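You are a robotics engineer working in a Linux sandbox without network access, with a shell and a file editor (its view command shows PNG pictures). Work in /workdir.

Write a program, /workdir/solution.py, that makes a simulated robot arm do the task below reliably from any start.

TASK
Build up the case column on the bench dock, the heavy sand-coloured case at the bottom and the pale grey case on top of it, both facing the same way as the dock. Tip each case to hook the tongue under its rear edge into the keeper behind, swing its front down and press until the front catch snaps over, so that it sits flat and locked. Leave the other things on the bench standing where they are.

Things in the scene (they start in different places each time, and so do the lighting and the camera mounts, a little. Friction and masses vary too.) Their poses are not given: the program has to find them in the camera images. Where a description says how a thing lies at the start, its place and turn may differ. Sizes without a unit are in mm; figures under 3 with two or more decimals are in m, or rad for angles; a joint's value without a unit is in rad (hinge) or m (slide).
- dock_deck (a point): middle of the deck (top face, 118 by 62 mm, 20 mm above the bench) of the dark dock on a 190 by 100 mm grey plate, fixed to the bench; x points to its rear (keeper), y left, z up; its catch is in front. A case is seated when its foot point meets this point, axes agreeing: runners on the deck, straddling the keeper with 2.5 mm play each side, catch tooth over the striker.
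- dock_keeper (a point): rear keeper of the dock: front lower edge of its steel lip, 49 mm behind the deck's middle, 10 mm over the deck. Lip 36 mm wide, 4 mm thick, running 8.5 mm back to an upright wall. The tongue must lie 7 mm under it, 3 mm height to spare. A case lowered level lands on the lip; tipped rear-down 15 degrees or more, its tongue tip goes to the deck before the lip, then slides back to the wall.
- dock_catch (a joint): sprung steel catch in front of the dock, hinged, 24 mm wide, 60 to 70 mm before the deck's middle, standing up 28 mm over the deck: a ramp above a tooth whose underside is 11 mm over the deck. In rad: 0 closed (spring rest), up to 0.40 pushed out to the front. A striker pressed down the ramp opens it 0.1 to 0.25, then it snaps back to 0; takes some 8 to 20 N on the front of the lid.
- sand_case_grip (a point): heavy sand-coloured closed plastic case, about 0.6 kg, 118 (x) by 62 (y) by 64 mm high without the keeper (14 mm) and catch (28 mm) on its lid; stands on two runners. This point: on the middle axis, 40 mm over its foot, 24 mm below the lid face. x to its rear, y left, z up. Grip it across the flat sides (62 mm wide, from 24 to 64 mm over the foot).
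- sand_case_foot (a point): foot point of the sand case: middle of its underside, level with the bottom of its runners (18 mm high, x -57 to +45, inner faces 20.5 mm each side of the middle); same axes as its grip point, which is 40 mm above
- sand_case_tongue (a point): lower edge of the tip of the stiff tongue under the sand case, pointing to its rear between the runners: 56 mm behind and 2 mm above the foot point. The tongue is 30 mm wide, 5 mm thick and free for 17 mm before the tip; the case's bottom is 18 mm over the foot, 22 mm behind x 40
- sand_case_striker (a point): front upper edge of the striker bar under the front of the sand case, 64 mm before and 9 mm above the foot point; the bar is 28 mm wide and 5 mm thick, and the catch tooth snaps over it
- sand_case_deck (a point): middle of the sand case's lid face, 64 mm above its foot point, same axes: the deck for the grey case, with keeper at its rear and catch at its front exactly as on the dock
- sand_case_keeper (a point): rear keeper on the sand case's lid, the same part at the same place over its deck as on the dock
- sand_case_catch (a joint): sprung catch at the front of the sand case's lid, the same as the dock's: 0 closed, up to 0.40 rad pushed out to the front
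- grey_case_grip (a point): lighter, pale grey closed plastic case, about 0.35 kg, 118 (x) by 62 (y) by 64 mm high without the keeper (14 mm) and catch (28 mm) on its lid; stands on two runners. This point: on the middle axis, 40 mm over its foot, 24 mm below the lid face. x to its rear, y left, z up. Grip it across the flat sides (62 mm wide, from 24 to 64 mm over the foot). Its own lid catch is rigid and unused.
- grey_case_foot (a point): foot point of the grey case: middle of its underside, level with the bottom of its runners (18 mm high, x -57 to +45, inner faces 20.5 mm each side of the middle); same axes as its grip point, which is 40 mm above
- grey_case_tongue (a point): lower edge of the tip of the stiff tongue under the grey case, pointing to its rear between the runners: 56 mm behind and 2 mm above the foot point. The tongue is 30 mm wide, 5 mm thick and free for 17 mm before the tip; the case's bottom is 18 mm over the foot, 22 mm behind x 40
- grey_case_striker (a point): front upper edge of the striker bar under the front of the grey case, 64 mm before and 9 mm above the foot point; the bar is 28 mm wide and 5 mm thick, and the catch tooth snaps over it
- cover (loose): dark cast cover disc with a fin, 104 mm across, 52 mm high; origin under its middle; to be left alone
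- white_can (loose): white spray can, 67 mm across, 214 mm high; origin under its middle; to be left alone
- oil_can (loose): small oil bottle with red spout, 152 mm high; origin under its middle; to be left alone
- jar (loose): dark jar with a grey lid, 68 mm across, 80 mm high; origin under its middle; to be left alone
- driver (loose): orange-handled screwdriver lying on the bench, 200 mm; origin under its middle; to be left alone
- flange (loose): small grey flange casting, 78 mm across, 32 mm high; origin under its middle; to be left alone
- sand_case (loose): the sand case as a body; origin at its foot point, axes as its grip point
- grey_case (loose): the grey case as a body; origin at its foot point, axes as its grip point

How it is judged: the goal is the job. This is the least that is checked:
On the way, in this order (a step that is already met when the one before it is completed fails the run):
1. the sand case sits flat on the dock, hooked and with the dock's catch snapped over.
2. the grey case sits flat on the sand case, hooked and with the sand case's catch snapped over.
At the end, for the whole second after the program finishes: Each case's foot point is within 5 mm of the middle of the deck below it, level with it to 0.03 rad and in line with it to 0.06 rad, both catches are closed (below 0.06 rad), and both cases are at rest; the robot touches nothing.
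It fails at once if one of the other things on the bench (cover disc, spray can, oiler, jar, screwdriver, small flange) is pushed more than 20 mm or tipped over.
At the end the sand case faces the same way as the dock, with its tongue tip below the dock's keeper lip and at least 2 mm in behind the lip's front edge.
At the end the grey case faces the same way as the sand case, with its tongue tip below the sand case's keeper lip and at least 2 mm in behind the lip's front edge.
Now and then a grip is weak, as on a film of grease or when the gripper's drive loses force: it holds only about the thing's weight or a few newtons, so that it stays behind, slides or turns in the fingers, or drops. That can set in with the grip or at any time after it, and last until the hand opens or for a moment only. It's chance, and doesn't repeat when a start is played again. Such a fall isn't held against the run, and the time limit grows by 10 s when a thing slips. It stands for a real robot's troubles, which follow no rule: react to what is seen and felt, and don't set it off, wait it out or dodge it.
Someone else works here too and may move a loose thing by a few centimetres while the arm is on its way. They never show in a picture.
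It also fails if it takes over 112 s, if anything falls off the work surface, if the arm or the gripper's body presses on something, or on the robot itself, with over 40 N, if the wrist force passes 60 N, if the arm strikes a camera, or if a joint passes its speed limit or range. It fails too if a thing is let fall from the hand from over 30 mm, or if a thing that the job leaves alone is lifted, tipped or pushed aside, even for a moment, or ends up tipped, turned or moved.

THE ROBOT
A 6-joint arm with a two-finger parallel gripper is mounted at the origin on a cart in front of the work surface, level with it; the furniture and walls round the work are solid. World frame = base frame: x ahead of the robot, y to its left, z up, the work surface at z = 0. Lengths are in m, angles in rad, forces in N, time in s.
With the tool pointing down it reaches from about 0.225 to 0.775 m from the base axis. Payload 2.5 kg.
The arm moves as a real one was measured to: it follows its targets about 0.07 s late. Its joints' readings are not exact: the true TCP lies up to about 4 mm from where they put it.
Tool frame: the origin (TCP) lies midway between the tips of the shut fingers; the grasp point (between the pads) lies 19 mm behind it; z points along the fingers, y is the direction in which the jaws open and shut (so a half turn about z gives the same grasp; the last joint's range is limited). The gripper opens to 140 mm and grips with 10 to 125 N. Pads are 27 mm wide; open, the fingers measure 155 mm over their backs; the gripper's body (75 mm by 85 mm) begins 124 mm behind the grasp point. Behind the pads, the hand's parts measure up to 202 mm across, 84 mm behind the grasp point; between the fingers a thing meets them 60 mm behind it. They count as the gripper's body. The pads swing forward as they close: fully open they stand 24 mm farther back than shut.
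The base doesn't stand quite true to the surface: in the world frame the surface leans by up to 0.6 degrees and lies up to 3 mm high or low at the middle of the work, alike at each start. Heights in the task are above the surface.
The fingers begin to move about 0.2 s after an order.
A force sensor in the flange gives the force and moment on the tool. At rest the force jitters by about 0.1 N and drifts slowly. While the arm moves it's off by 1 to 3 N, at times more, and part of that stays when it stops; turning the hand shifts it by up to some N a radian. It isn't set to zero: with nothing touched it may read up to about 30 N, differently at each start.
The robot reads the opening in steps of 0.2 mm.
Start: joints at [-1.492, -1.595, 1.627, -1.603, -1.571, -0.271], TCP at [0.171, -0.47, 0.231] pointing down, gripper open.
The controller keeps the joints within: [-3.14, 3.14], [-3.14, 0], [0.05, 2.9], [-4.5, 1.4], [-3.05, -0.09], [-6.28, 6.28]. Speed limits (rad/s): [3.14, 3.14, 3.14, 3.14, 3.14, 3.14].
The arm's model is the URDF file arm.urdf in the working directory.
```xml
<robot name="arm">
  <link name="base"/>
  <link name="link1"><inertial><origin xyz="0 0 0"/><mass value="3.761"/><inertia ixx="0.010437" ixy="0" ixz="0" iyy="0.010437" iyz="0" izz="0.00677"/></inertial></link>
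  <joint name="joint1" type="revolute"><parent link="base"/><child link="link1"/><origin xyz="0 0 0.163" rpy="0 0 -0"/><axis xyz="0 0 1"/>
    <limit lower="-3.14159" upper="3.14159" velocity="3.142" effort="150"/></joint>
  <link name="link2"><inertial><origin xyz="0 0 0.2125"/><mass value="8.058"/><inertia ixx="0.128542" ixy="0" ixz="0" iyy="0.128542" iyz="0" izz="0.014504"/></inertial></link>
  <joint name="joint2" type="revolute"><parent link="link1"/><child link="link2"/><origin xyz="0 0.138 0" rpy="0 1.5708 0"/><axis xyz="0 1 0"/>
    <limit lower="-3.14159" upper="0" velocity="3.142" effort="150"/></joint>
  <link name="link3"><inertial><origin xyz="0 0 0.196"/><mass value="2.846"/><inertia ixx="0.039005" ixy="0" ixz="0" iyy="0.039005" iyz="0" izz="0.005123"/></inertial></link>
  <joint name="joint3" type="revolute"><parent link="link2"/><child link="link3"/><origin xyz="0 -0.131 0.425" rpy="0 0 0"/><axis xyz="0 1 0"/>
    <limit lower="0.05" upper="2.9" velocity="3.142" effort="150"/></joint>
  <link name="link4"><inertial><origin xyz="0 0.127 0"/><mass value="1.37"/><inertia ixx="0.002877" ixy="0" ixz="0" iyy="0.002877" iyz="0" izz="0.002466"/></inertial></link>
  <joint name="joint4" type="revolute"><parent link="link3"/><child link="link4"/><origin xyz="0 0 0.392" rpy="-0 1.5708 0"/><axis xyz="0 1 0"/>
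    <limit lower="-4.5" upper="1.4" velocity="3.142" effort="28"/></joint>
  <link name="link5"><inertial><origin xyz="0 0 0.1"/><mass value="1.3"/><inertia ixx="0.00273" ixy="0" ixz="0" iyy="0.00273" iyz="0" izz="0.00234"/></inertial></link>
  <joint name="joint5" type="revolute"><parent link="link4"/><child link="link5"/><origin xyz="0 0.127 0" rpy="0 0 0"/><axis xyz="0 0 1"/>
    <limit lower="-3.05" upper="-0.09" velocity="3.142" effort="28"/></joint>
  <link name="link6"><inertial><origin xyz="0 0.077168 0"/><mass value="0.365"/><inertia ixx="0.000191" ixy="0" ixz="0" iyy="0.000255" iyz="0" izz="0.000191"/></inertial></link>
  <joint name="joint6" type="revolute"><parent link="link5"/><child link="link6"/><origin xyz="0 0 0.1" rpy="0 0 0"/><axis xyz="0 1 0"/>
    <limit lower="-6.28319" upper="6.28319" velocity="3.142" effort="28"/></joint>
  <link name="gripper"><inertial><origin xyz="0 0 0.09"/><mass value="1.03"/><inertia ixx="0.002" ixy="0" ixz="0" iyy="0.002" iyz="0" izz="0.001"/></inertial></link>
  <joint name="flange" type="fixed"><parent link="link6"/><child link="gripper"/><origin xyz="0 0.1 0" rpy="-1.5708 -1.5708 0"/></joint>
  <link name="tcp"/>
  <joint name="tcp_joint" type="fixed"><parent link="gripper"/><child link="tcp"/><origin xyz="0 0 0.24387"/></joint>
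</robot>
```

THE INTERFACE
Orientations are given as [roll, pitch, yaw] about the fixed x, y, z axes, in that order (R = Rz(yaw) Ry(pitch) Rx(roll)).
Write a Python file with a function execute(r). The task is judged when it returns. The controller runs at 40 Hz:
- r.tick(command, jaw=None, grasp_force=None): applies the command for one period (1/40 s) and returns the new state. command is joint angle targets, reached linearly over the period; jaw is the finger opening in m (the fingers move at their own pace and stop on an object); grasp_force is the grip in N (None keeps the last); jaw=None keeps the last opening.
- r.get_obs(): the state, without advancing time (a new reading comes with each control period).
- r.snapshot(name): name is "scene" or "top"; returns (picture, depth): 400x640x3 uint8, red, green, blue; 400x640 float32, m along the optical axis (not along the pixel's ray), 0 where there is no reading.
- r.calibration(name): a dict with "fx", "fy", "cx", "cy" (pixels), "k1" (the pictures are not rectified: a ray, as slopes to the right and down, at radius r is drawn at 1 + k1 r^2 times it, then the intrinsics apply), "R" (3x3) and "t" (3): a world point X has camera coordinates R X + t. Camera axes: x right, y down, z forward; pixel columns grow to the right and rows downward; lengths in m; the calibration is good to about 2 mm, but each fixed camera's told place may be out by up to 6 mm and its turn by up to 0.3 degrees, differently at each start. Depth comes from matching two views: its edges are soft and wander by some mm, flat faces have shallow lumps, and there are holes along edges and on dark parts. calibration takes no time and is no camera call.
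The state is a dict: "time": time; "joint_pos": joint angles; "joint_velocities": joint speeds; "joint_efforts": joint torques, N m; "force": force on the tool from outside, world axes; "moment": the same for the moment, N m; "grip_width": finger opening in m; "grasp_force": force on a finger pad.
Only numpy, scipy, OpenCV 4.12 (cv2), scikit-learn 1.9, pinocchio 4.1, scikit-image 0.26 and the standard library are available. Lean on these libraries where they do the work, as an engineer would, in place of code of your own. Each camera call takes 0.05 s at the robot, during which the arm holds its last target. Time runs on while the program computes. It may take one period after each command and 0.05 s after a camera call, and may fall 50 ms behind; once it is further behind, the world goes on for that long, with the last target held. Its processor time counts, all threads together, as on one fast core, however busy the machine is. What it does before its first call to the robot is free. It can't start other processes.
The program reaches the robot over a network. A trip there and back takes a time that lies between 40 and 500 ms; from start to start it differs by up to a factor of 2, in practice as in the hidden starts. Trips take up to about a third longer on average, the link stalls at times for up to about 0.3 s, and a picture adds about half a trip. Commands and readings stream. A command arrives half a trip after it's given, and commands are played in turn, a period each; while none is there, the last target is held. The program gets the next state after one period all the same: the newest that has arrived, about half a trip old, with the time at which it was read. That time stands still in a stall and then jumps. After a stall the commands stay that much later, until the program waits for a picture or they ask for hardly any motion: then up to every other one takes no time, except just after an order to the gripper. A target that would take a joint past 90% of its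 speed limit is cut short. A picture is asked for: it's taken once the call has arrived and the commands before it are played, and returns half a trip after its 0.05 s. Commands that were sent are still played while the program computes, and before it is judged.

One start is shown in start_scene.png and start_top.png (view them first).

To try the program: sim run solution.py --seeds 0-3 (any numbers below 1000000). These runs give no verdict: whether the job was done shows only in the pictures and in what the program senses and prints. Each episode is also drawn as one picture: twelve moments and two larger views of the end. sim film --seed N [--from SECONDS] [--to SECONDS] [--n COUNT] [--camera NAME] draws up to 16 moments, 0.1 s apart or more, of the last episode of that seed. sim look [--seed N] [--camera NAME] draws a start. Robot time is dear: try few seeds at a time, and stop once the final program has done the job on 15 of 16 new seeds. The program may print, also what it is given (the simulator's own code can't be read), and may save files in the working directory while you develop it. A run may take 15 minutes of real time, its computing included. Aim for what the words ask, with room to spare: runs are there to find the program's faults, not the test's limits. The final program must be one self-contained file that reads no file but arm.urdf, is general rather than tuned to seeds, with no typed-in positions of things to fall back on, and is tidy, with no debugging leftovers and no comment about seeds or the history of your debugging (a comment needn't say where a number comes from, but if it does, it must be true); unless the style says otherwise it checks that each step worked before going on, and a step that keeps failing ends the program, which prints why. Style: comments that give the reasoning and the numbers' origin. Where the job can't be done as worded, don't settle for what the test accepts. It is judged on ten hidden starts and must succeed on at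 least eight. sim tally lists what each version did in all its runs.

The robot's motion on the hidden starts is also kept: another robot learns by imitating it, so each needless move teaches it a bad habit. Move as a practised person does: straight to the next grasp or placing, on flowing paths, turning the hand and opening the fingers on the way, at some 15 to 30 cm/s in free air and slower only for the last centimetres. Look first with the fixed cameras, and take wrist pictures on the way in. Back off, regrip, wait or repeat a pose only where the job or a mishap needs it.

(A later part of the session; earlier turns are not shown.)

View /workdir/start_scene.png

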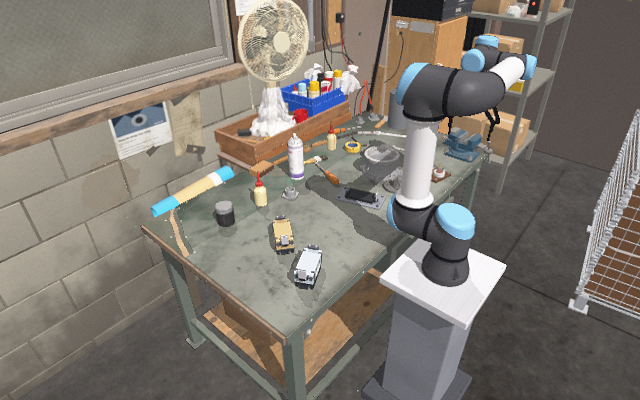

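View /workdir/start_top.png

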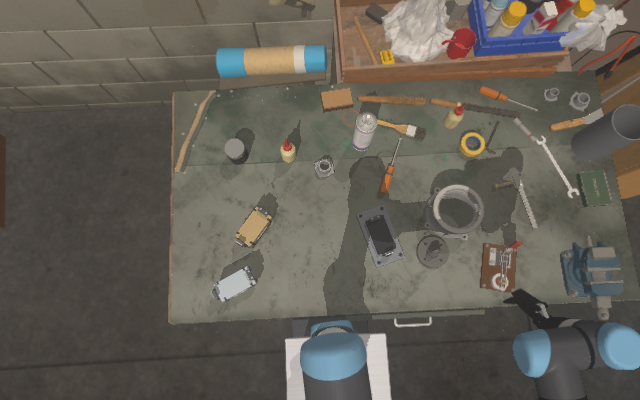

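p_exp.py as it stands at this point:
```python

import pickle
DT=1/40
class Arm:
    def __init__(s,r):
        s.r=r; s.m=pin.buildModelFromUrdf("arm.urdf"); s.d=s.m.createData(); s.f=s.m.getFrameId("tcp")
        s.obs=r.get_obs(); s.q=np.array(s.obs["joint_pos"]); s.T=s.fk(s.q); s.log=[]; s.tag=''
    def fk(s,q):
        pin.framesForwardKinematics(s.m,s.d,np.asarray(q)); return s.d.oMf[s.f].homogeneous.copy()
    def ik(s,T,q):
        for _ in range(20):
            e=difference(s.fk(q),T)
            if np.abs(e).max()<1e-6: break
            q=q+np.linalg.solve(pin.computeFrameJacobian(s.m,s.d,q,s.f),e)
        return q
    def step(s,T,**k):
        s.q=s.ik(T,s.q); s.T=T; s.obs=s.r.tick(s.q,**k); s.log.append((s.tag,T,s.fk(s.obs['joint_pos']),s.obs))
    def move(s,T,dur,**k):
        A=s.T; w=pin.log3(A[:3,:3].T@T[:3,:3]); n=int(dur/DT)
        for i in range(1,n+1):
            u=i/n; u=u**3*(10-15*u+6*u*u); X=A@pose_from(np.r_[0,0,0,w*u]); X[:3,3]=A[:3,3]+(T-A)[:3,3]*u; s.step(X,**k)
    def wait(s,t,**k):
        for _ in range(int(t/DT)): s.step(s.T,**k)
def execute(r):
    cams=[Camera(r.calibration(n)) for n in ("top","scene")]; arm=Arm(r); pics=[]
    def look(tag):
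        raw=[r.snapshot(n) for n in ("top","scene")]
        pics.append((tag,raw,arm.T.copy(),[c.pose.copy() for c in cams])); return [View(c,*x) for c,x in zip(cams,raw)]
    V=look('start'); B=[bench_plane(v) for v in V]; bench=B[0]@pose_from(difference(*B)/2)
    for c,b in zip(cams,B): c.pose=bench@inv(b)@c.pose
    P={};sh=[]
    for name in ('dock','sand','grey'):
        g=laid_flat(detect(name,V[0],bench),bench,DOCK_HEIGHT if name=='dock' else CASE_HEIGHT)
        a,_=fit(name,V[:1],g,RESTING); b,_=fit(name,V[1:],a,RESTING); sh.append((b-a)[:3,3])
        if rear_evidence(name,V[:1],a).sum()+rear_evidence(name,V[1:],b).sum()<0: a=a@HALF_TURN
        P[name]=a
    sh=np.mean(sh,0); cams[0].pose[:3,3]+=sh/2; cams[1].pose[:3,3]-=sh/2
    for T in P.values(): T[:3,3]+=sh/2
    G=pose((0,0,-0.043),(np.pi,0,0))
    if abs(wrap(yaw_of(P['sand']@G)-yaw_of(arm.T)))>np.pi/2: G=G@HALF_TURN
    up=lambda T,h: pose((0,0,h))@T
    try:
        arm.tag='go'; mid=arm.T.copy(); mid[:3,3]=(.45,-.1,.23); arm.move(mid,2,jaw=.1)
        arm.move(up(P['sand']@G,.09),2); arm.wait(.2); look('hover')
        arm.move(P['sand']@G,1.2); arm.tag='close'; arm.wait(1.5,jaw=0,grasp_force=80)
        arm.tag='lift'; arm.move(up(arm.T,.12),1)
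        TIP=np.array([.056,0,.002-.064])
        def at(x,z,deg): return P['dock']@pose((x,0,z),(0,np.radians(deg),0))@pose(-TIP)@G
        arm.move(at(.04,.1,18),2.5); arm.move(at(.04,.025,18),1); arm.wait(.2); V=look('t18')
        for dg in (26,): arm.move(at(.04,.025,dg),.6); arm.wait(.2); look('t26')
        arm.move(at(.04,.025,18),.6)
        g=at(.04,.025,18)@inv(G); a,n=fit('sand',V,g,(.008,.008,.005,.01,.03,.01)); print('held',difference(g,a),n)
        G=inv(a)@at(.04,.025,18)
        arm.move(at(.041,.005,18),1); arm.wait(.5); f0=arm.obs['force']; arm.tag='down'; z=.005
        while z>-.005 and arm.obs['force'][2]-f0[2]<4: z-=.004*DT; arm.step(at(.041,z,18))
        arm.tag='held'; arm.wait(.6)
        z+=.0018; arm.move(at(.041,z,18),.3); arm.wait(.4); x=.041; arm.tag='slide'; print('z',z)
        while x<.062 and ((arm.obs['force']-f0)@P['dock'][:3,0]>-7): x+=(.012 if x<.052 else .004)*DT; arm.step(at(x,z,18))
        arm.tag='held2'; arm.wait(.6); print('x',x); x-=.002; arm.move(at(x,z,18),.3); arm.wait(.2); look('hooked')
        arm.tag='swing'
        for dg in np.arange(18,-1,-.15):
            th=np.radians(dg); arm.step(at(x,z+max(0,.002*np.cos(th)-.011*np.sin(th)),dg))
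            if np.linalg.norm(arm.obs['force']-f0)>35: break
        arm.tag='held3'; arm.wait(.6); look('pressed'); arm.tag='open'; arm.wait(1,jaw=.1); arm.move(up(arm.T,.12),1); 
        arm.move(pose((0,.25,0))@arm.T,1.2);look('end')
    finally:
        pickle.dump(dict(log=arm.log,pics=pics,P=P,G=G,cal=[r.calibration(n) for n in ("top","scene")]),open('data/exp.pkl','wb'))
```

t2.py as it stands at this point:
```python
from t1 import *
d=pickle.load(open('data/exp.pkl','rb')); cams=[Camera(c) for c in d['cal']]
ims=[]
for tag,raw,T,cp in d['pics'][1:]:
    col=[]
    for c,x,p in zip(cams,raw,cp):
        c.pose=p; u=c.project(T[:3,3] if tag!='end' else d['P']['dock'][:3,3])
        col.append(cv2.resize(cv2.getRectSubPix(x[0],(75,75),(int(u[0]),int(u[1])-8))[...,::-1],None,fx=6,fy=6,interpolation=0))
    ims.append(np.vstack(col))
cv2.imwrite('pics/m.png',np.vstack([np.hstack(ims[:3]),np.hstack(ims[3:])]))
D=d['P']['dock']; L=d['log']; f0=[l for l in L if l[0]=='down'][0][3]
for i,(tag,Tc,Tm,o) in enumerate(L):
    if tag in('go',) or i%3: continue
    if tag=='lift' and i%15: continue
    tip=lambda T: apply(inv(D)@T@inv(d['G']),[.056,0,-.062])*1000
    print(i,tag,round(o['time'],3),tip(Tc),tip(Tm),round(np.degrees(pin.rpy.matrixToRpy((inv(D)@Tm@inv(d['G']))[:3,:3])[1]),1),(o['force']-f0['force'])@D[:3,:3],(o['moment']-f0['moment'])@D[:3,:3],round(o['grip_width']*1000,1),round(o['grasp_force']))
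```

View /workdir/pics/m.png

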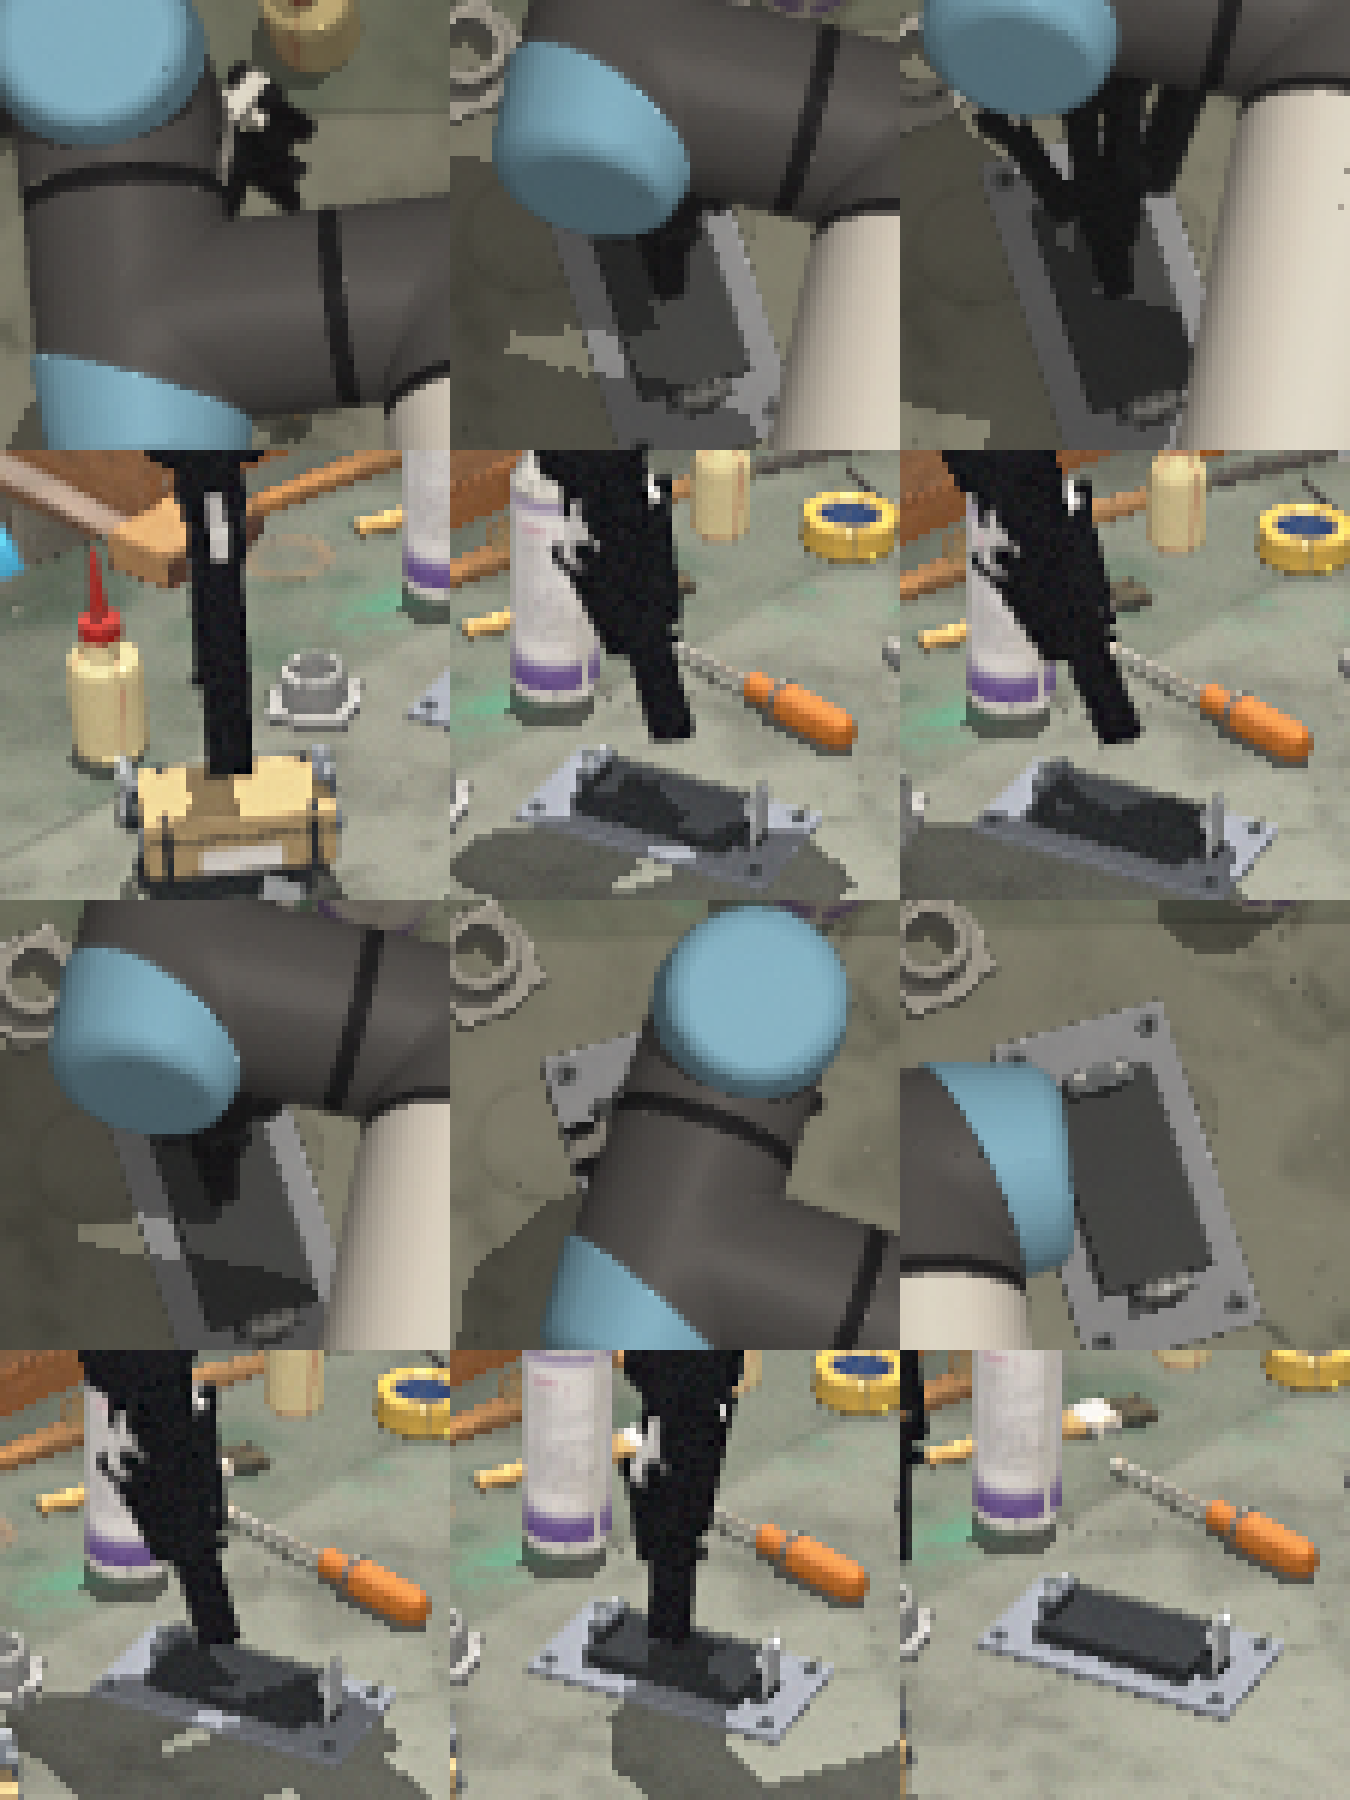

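```bash
cd /workdir; sed -i 's/arm.move(pose((0,.25,0))@arm.T,1.2)/arm.move(pose((0,.3,.03))@arm.T,1.6)/' p_exp.py; cat p_vision.py p_exp.py > exp.py; sim run exp.py --seeds 1
sed -i "s/if tag in('go',) or i%3: continue/if tag in('go','lift','open') or i%(4 if tag in ('swing','held3','held','held2') else 8): continue/" t2.py; python t2.py
```

View /workdir/pics/m.png

```text
seed 1: ran (36.14 s, 0.34 s of it while the program computed)
  peaks (forces smoothed over 0.04 s; joint_speed as a share of its limit): {'wrist_N': 14.67, 'joint_speed': 0.67}
  printed:
    held [ 0.00583866  0.00708488 -0.00270091 -0.00042582 -0.0007118  -0.00068151] [6, 5]
    z -0.0015999999999999981
    x 0.05800000000000023
seed 1 drawn, picture: /workdir/pics/film_6_1.png
1 run
216 close 7.275 [ 54.63 209.22 -20.66] [ 54.6  209.34  -8.58] -0.1 [-9.58 -7.46  8.08] [-0.02  1.28  0.  ] 100.0 0
224 close 7.5 [ 54.63 209.22 -20.66] [ 54.48 209.26 -20.22] -0.1 [-10.02  -6.24   8.88] [-0.02  1.29 -0.01] 100.0 0
232 close 7.683 [ 54.63 209.22 -20.66] [ 54.61 209.23 -20.7 ] -0.0 [-9.89 -6.77  9.17] [-0.02  1.3   0.01] 100.0 0
240 close 7.875 [ 54.63 209.22 -20.66] [ 55.13 208.73 -20.28] -0.0 [-7.95 -8.03 10.37] [-0.55  0.85  0.02] 63.1 1
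248 close 8.083 [ 54.63 209.22 -20.66] [ 55.22 209.12 -20.04] 0.0 [-8.86 -7.72 15.31] [ 0.01  1.24 -0.01] 60.6 83
256 close 8.3 [ 54.63 209.22 -20.66] [ 55.24 209.11 -20.03] 0.0 [-8.93 -7.62 15.24] [ 0.01  1.25 -0.01] 60.6 83
264 close 8.483 [ 54.63 209.22 -20.66] [ 55.22 209.12 -20.05] 0.0 [-8.89 -7.61 14.98] [ 0.01  1.24 -0.02] 60.6 83
272 close 8.683 [ 54.63 209.22 -20.66] [ 55.22 209.1  -20.05] 0.0 [-9.   -7.42 15.17] [ 0.02  1.24 -0.01] 60.6 83
584 down 18.225 [41.   0.   4.2] [40.73  0.29  4.37] 18.1 [-0.34  0.06 -0.05] [0. 0. 0.] 60.4 82
592 down 18.4 [41.   0.   3.4] [40.77  0.26  4.24] 18.0 [ 0.   -0.13 -0.2 ] [-0.    0.    0.01] 60.4 82
600 down 18.6 [41.   0.   2.6] [40.74  0.27  3.41] 18.1 [-0.7  -0.03 -0.18] [0.   0.01 0.  ] 60.4 82
608 down 18.825 [41.   0.   1.8] [40.74  0.27  2.51] 18.1 [-0.14 -0.74 -0.05] [-0.    0.01 -0.01] 60.4 82
616 down 19.033 [41.  0.  1.] [40.74  0.31  1.67] 18.1 [-0.74 -1.29  0.11] [-0.01  0.01 -0.01] 60.4 82
624 down 19.233 [41.   0.   0.2] [40.74  0.28  0.87] 18.1 [-0.33 -1.37 -0.28] [-0.01  0.01 -0.02] 60.4 82
632 down 19.392 [41.   0.  -0.6] [40.73  0.29  0.25] 18.1 [ 0.02 -1.28 -0.4 ] [-0.    0.01 -0.01] 60.4 82
640 down 19.625 [41.   0.  -1.4] [40.73  0.29 -0.67] 18.1 [-0.6  -1.34 -0.25] [-0.01  0.01 -0.02] 60.4 82
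648 down 19.817 [41.   0.  -2.2] [40.75  0.3  -1.39] 18.1 [-0.67 -1.14 -0.23] [-0.01  0.01 -0.02] 60.4 82
656 down 20.017 [41.  0. -3.] [40.74  0.27 -2.17] 18.1 [-0.93 -0.95  1.46] [ 0.03  0.21 -0.03] 60.4 82
664 held 20.217 [41.   0.  -3.4] [40.9   0.11 -2.48] 18.0 [-1.92 -0.09  7.72] [ 0.19  0.88 -0.06] 60.4 83
668 held 20.333 [41.   0.  -3.4] [41.03  0.01 -2.64] 18.0 [-2.54  0.07 11.17] [ 0.31  1.33 -0.08] 60.4 83
672 held 20.425 [41.   0.  -3.4] [41.11 -0.08 -2.75] 18.0 [-2.6  0.3 14.1] [ 0.4   1.68 -0.09] 60.4 83
676 held 20.525 [41.   0.  -3.4] [41.16 -0.12 -2.78] 18.0 [-2.84  0.32 14.85] [ 0.44  1.73 -0.08] 60.4 83
680 held 20.633 [41.   0.  -3.4] [41.15 -0.13 -2.76] 18.0 [-2.9   0.24 14.72] [ 0.43  1.71 -0.08] 60.4 83
684 held 20.733 [41.    0.   -3.39] [41.16 -0.11 -2.77] 18.0 [-3.01  0.13 14.88] [ 0.43  1.72 -0.09] 60.4 83
688 held 20.8 [41.    0.   -2.65] [41.16 -0.11 -2.77] 18.0 [-2.94  0.1  14.52] [ 0.43  1.71 -0.09] 60.4 83
692 held 20.933 [41.    0.   -1.68] [41.15 -0.12 -2.76] 18.0 [-2.91  0.1  14.65] [ 0.44  1.71 -0.09] 60.4 83
696 held 21.025 [41.   0.  -1.6] [41.14 -0.13 -2.78] 18.0 [-2.87 -0.03 14.15] [ 0.4   1.62 -0.08] 60.4 83
700 held 21.117 [41.   0.  -1.6] [41.16 -0.08 -2.52] 18.0 [-0.57 -1.31  6.29] [-0.04  0.37 -0.01] 60.4 83
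704 held 21.175 [41.   0.  -1.6] [41.11  0.02 -2.26] 18.0 [ 0.39 -1.36  1.5 ] [-0.08 -0.   -0.  ] 60.4 83
708 held 21.333 [41.   0.  -1.6] [40.84  0.21 -2.1 ] 18.0 [-0.2  -1.02  0.39] [-0.04  0.02 -0.02] 60.4 83
712 slide 21.433 [41.6  0.  -1.6] [40.83  0.22 -2.1 ] 18.0 [-0.5  -0.94  0.61] [-0.05  0.02 -0.01] 60.4 83
720 slide 21.633 [44.   0.  -1.6] [40.81  0.22 -2.1 ] 18.0 [ 0.   -1.31  0.78] [-0.04  0.03 -0.01] 60.4 83
728 slide 21.825 [46.4  0.  -1.6] [42.07  0.25 -2.1 ] 18.0 [-0.29 -0.6   1.02] [-0.01  0.13 -0.01] 60.4 83
736 slide 22.033 [48.8  0.  -1.6] [44.55  0.22 -2.13] 18.0 [-0.92 -0.56  0.18] [-0.01  0.16 -0.01] 60.4 83
744 slide 22.217 [51.2  0.  -1.6] [46.76  0.22 -2.14] 18.0 [-0.98 -0.69  0.95] [-0.01  0.16 -0.01] 60.4 83
752 slide 22.417 [52.6  0.  -1.6] [49.16  0.23 -2.13] 18.0 [-1.15 -0.64  1.08] [-0.01  0.17 -0.01] 60.4 83
760 slide 22.625 [53.4  0.  -1.6] [51.65  0.22 -2.11] 18.0 [-1.39 -0.49  1.45] [-0.    0.14 -0.02] 60.4 83
768 slide 22.808 [54.2  0.  -1.6] [52.54  0.2  -2.12] 18.0 [-0.68 -0.39  1.35] [-0.01  0.19 -0.01] 60.4 83
776 slide 23.017 [55.   0.  -1.6] [53.37  0.2  -2.1 ] 18.0 [-0.78 -0.06  1.48] [-0.    0.18 -0.  ] 60.4 83
784 slide 23.225 [55.8  0.  -1.6] [54.21  0.2  -2.1 ] 18.0 [-0.54 -0.44  1.4 ] [-0.02  0.18 -0.01] 60.4 83
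792 slide 23.417 [56.6  0.  -1.6] [54.93  0.2  -2.11] 18.0 [-1.45 -0.48  2.02] [ 0.    0.47 -0.01] 60.4 83
800 slide 23.625 [57.4  0.  -1.6] [55.29  0.18 -2.1 ] 18.1 [-5.33 -0.32  4.42] [0.1  1.94 0.03] 60.4 82
808 held2 23.767 [58.   0.  -1.6] [55.49  0.19 -2.12] 18.2 [-7.85  0.03  5.87] [0.19 3.02 0.03] 60.4 83
812 held2 23.917 [58.   0.  -1.6] [55.72  0.17 -2.08] 18.2 [-11.16   0.05   7.59] [0.27 4.17 0.04] 60.4 83
816 held2 24.033 [58.   0.  -1.6] [55.87  0.16 -2.05] 18.2 [-13.06   0.34   9.06] [0.34 5.1  0.05] 60.4 83
820 held2 24.125 [58.   0.  -1.6] [55.97  0.15 -2.04] 18.3 [-14.81   0.24  10.  ] [0.38 5.61 0.03] 60.4 83
824 held2 24.217 [58.   0.  -1.6] [55.95  0.12 -2.03] 18.3 [-14.88   0.8    9.74] [0.36 5.62 0.04] 60.4 83
828 held2 24.325 [58.   0.  -1.6] [55.96  0.13 -2.03] 18.3 [-14.73   0.83  10.01] [0.31 5.63 0.06] 60.4 83
832 held2 24.433 [57.74  0.   -1.6 ] [55.95  0.12 -2.04] 18.3 [-14.98   0.43   9.63] [0.32 5.63 0.05] 60.4 83
836 held2 24.483 [56.51  0.   -1.6 ] [55.95  0.11 -2.03] 18.3 [-14.78   0.45   9.65] [0.32 5.63 0.05] 60.4 83
840 held2 24.592 [56.   0.  -1.6] [55.96  0.13 -2.02] 18.3 [-14.94   0.18   9.33] [0.32 5.63 0.06] 60.4 83
844 held2 24.733 [56.   0.  -1.6] [55.77  0.05 -2.04] 18.3 [-12.16   0.03   7.74] [0.15 4.65 0.07] 60.4 83
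848 held2 24.817 [56.   0.  -1.6] [55.61  0.06 -2.07] 18.2 [-9.97 -0.36  6.15] [0.02 3.66 0.08] 60.4 83
852 swing 25.717 [56.   0.  -1.6] [55.24  0.07 -2.1 ] 18.1 [-4.67 -0.72  2.91] [-0.16  1.69  0.07] 60.4 83
856 swing 25.825 [56.   0.  -1.6] [55.22  0.08 -2.13] 18.1 [-4.64 -1.33  3.11] [-0.17  1.69  0.07] 60.4 83
860 swing 25.908 [56.   0.  -1.6] [55.27  0.1  -2.11] 18.1 [-4.46 -0.91  3.52] [-0.11  1.82  0.07] 60.4 83
864 swing 25.975 [56.   0.  -1.6] [55.27  0.14 -2.17] 17.8 [-4.37 -0.86  2.39] [-0.06  1.71  0.05] 60.4 83
868 swing 26.1 [56.   0.  -1.6] [55.33  0.15 -2.17] 17.3 [-3.8  -1.33  2.44] [-0.07  1.49  0.03] 60.4 83
872 swing 26.225 [56.   0.  -1.6] [55.37  0.17 -2.17] 16.6 [-2.88 -0.73  1.43] [-0.11  1.02  0.03] 60.4 83
876 swing 26.308 [56.   0.  -1.6] [55.46  0.16 -2.16] 16.2 [-2.2  -1.26  1.6 ] [-0.09  1.04  0.02] 60.4 82
880 swing 26.408 [56.   0.  -1.6] [55.54  0.17 -2.15] 15.6 [-2.25 -1.25  1.24] [-0.1   0.8   0.01] 60.4 82
884 swing 26.517 [56.   0.  -1.6] [55.59  0.17 -2.17] 14.9 [-0.96 -1.12  1.07] [-0.09  0.59  0.01] 60.4 82
888 swing 26.625 [56.   0.  -1.6] [55.69  0.21 -2.17] 14.3 [-0.79 -0.87  1.09] [-0.09  0.4   0.01] 60.4 82
892 swing 26.683 [56.   0.  -1.6] [55.73  0.21 -2.16] 13.9 [-0.32 -0.9   1.57] [-0.08  0.32 -0.  ] 60.4 82
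896 swing 26.8 [56.   0.  -1.6] [55.74  0.24 -2.15] 13.2 [-0.78 -1.26  1.63] [-0.03  0.32 -0.01] 60.4 82
900 swing 26.8 [56.   0.  -1.6] [55.74  0.24 -2.15] 13.2 [-0.78 -1.26  1.63] [-0.03  0.32 -0.01] 60.4 82
904 swing 27.025 [56.    0.   -1.49] [55.7   0.28 -2.18] 11.9 [-0.72 -0.48  1.03] [-0.03  0.5   0.01] 60.4 82
908 swing 27.125 [56.    0.   -1.37] [55.69  0.27 -2.15] 11.6 [-0.48 -1.09  1.75] [-0.    0.52 -0.01] 60.4 82
912 swing 27.225 [56.    0.   -1.26] [55.78  0.26 -2.14] 11.1 [-0.31 -0.9   1.78] [-0.01  0.49 -0.01] 60.4 82
916 swing 27.292 [56.    0.   -1.14] [55.8   0.24 -2.1 ] 10.7 [-0.06 -0.4   1.95] [ 0.02  0.46 -0.01] 60.4 82
920 swing 27.425 [56.    0.   -1.02] [55.83  0.21 -1.96] 9.9 [ 0.09 -0.32  2.73] [-0.02  0.49  0.  ] 60.4 82
924 swing 27.517 [56.    0.   -0.91] [55.82  0.22 -1.83] 9.3 [-0.38 -0.92  2.89] [-0.04  0.52  0.  ] 60.4 82
928 swing 27.617 [56.    0.   -0.79] [55.99  0.19 -1.64] 8.7 [ 2.39 -0.76  3.79] [-0.05 -0.06 -0.  ] 60.4 82
932 swing 27.7 [56.    0.   -0.67] [56.43  0.14 -1.3 ] 8.2 [ 5.35 -0.91  4.97] [-0.03 -0.81  0.01] 60.4 83
936 swing 27.783 [56.    0.   -0.56] [56.75  0.09 -0.95] 7.6 [ 6.04 -0.4   6.19] [-0.04 -1.07  0.02] 60.4 83
940 swing 27.867 [56.    0.   -0.44] [56.86  0.06 -0.75] 7.1 [ 6.55 -0.34  6.23] [-0.04 -1.16  0.03] 60.4 83
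944 swing 27.958 [56.    0.   -0.32] [56.97  0.01 -0.53] 6.5 [ 7.48 -0.28  7.59] [-0.04 -1.28  0.02] 60.4 83
948 swing 28.117 [56.    0.   -0.21] [57.2  -0.05 -0.11] 5.5 [ 8.86 -0.74  9.13] [-0.03 -1.52  0.01] 60.4 83
952 swing 28.208 [56.    0.   -0.09] [57.34 -0.1   0.15] 5.0 [ 9.89 -0.52  9.92] [-0.02 -1.68  0.01] 60.4 83
956 swing 28.308 [56.    0.    0.02] [57.39 -0.    0.15] 4.4 [10.26 -1.92  0.8 ] [-0.47 -2.76  0.14] 60.4 82
960 swing 28.417 [56.    0.    0.14] [57.4   0.13  0.08] 3.7 [10.82 -1.43  4.41] [-0.06 -2.77  0.03] 60.4 82
964 swing 28.508 [56.    0.    0.26] [57.46  0.19  0.19] 3.2 [11.34 -1.38  3.48] [-0.08 -2.96  0.02] 60.4 83
968 swing 28.625 [56.    0.    0.37] [57.48  0.21  0.35] 2.5 [11.4  -1.26  2.66] [-0.07 -3.06  0.01] 60.4 83
972 swing 28.692 [56.    0.    0.49] [57.5   0.2   0.46] 2.1 [11.32 -0.94  3.14] [-0.05 -3.03  0.02] 60.4 83
976 held3 28.825 [56.    0.    0.57] [57.53  0.2   0.65] 1.2 [11.79 -0.78  3.64] [-0.03 -3.03 -0.01] 60.4 83
980 held3 28.867 [56.    0.    0.57] [57.36  0.22  0.62] 1.0 [ 3.42 -0.75 -3.84] [-0.08 -0.19 -0.04] 60.4 83
984 held3 29.025 [56.    0.    0.57] [56.06  0.18  0.2 ] 0.2 [1.12 0.83 8.81] [0.18 0.8  0.02] 60.4 84
988 held3 29.1 [56.    0.    0.57] [56.36  0.06  0.71] -0.2 [ 1.65  2.07 14.28] [ 0.5   1.15 -0.09] 60.4 84
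992 held3 29.192 [56.    0.    0.57] [56.67 -0.08  1.39] -0.8 [ 0.9   3.26 22.31] [ 0.84  1.63 -0.17] 60.4 85
996 held3 29.3 [56.    0.    0.57] [56.79 -0.2   1.8 ] -1.0 [ 0.84  3.22 22.19] [ 0.84  1.69 -0.18] 60.4 85
```

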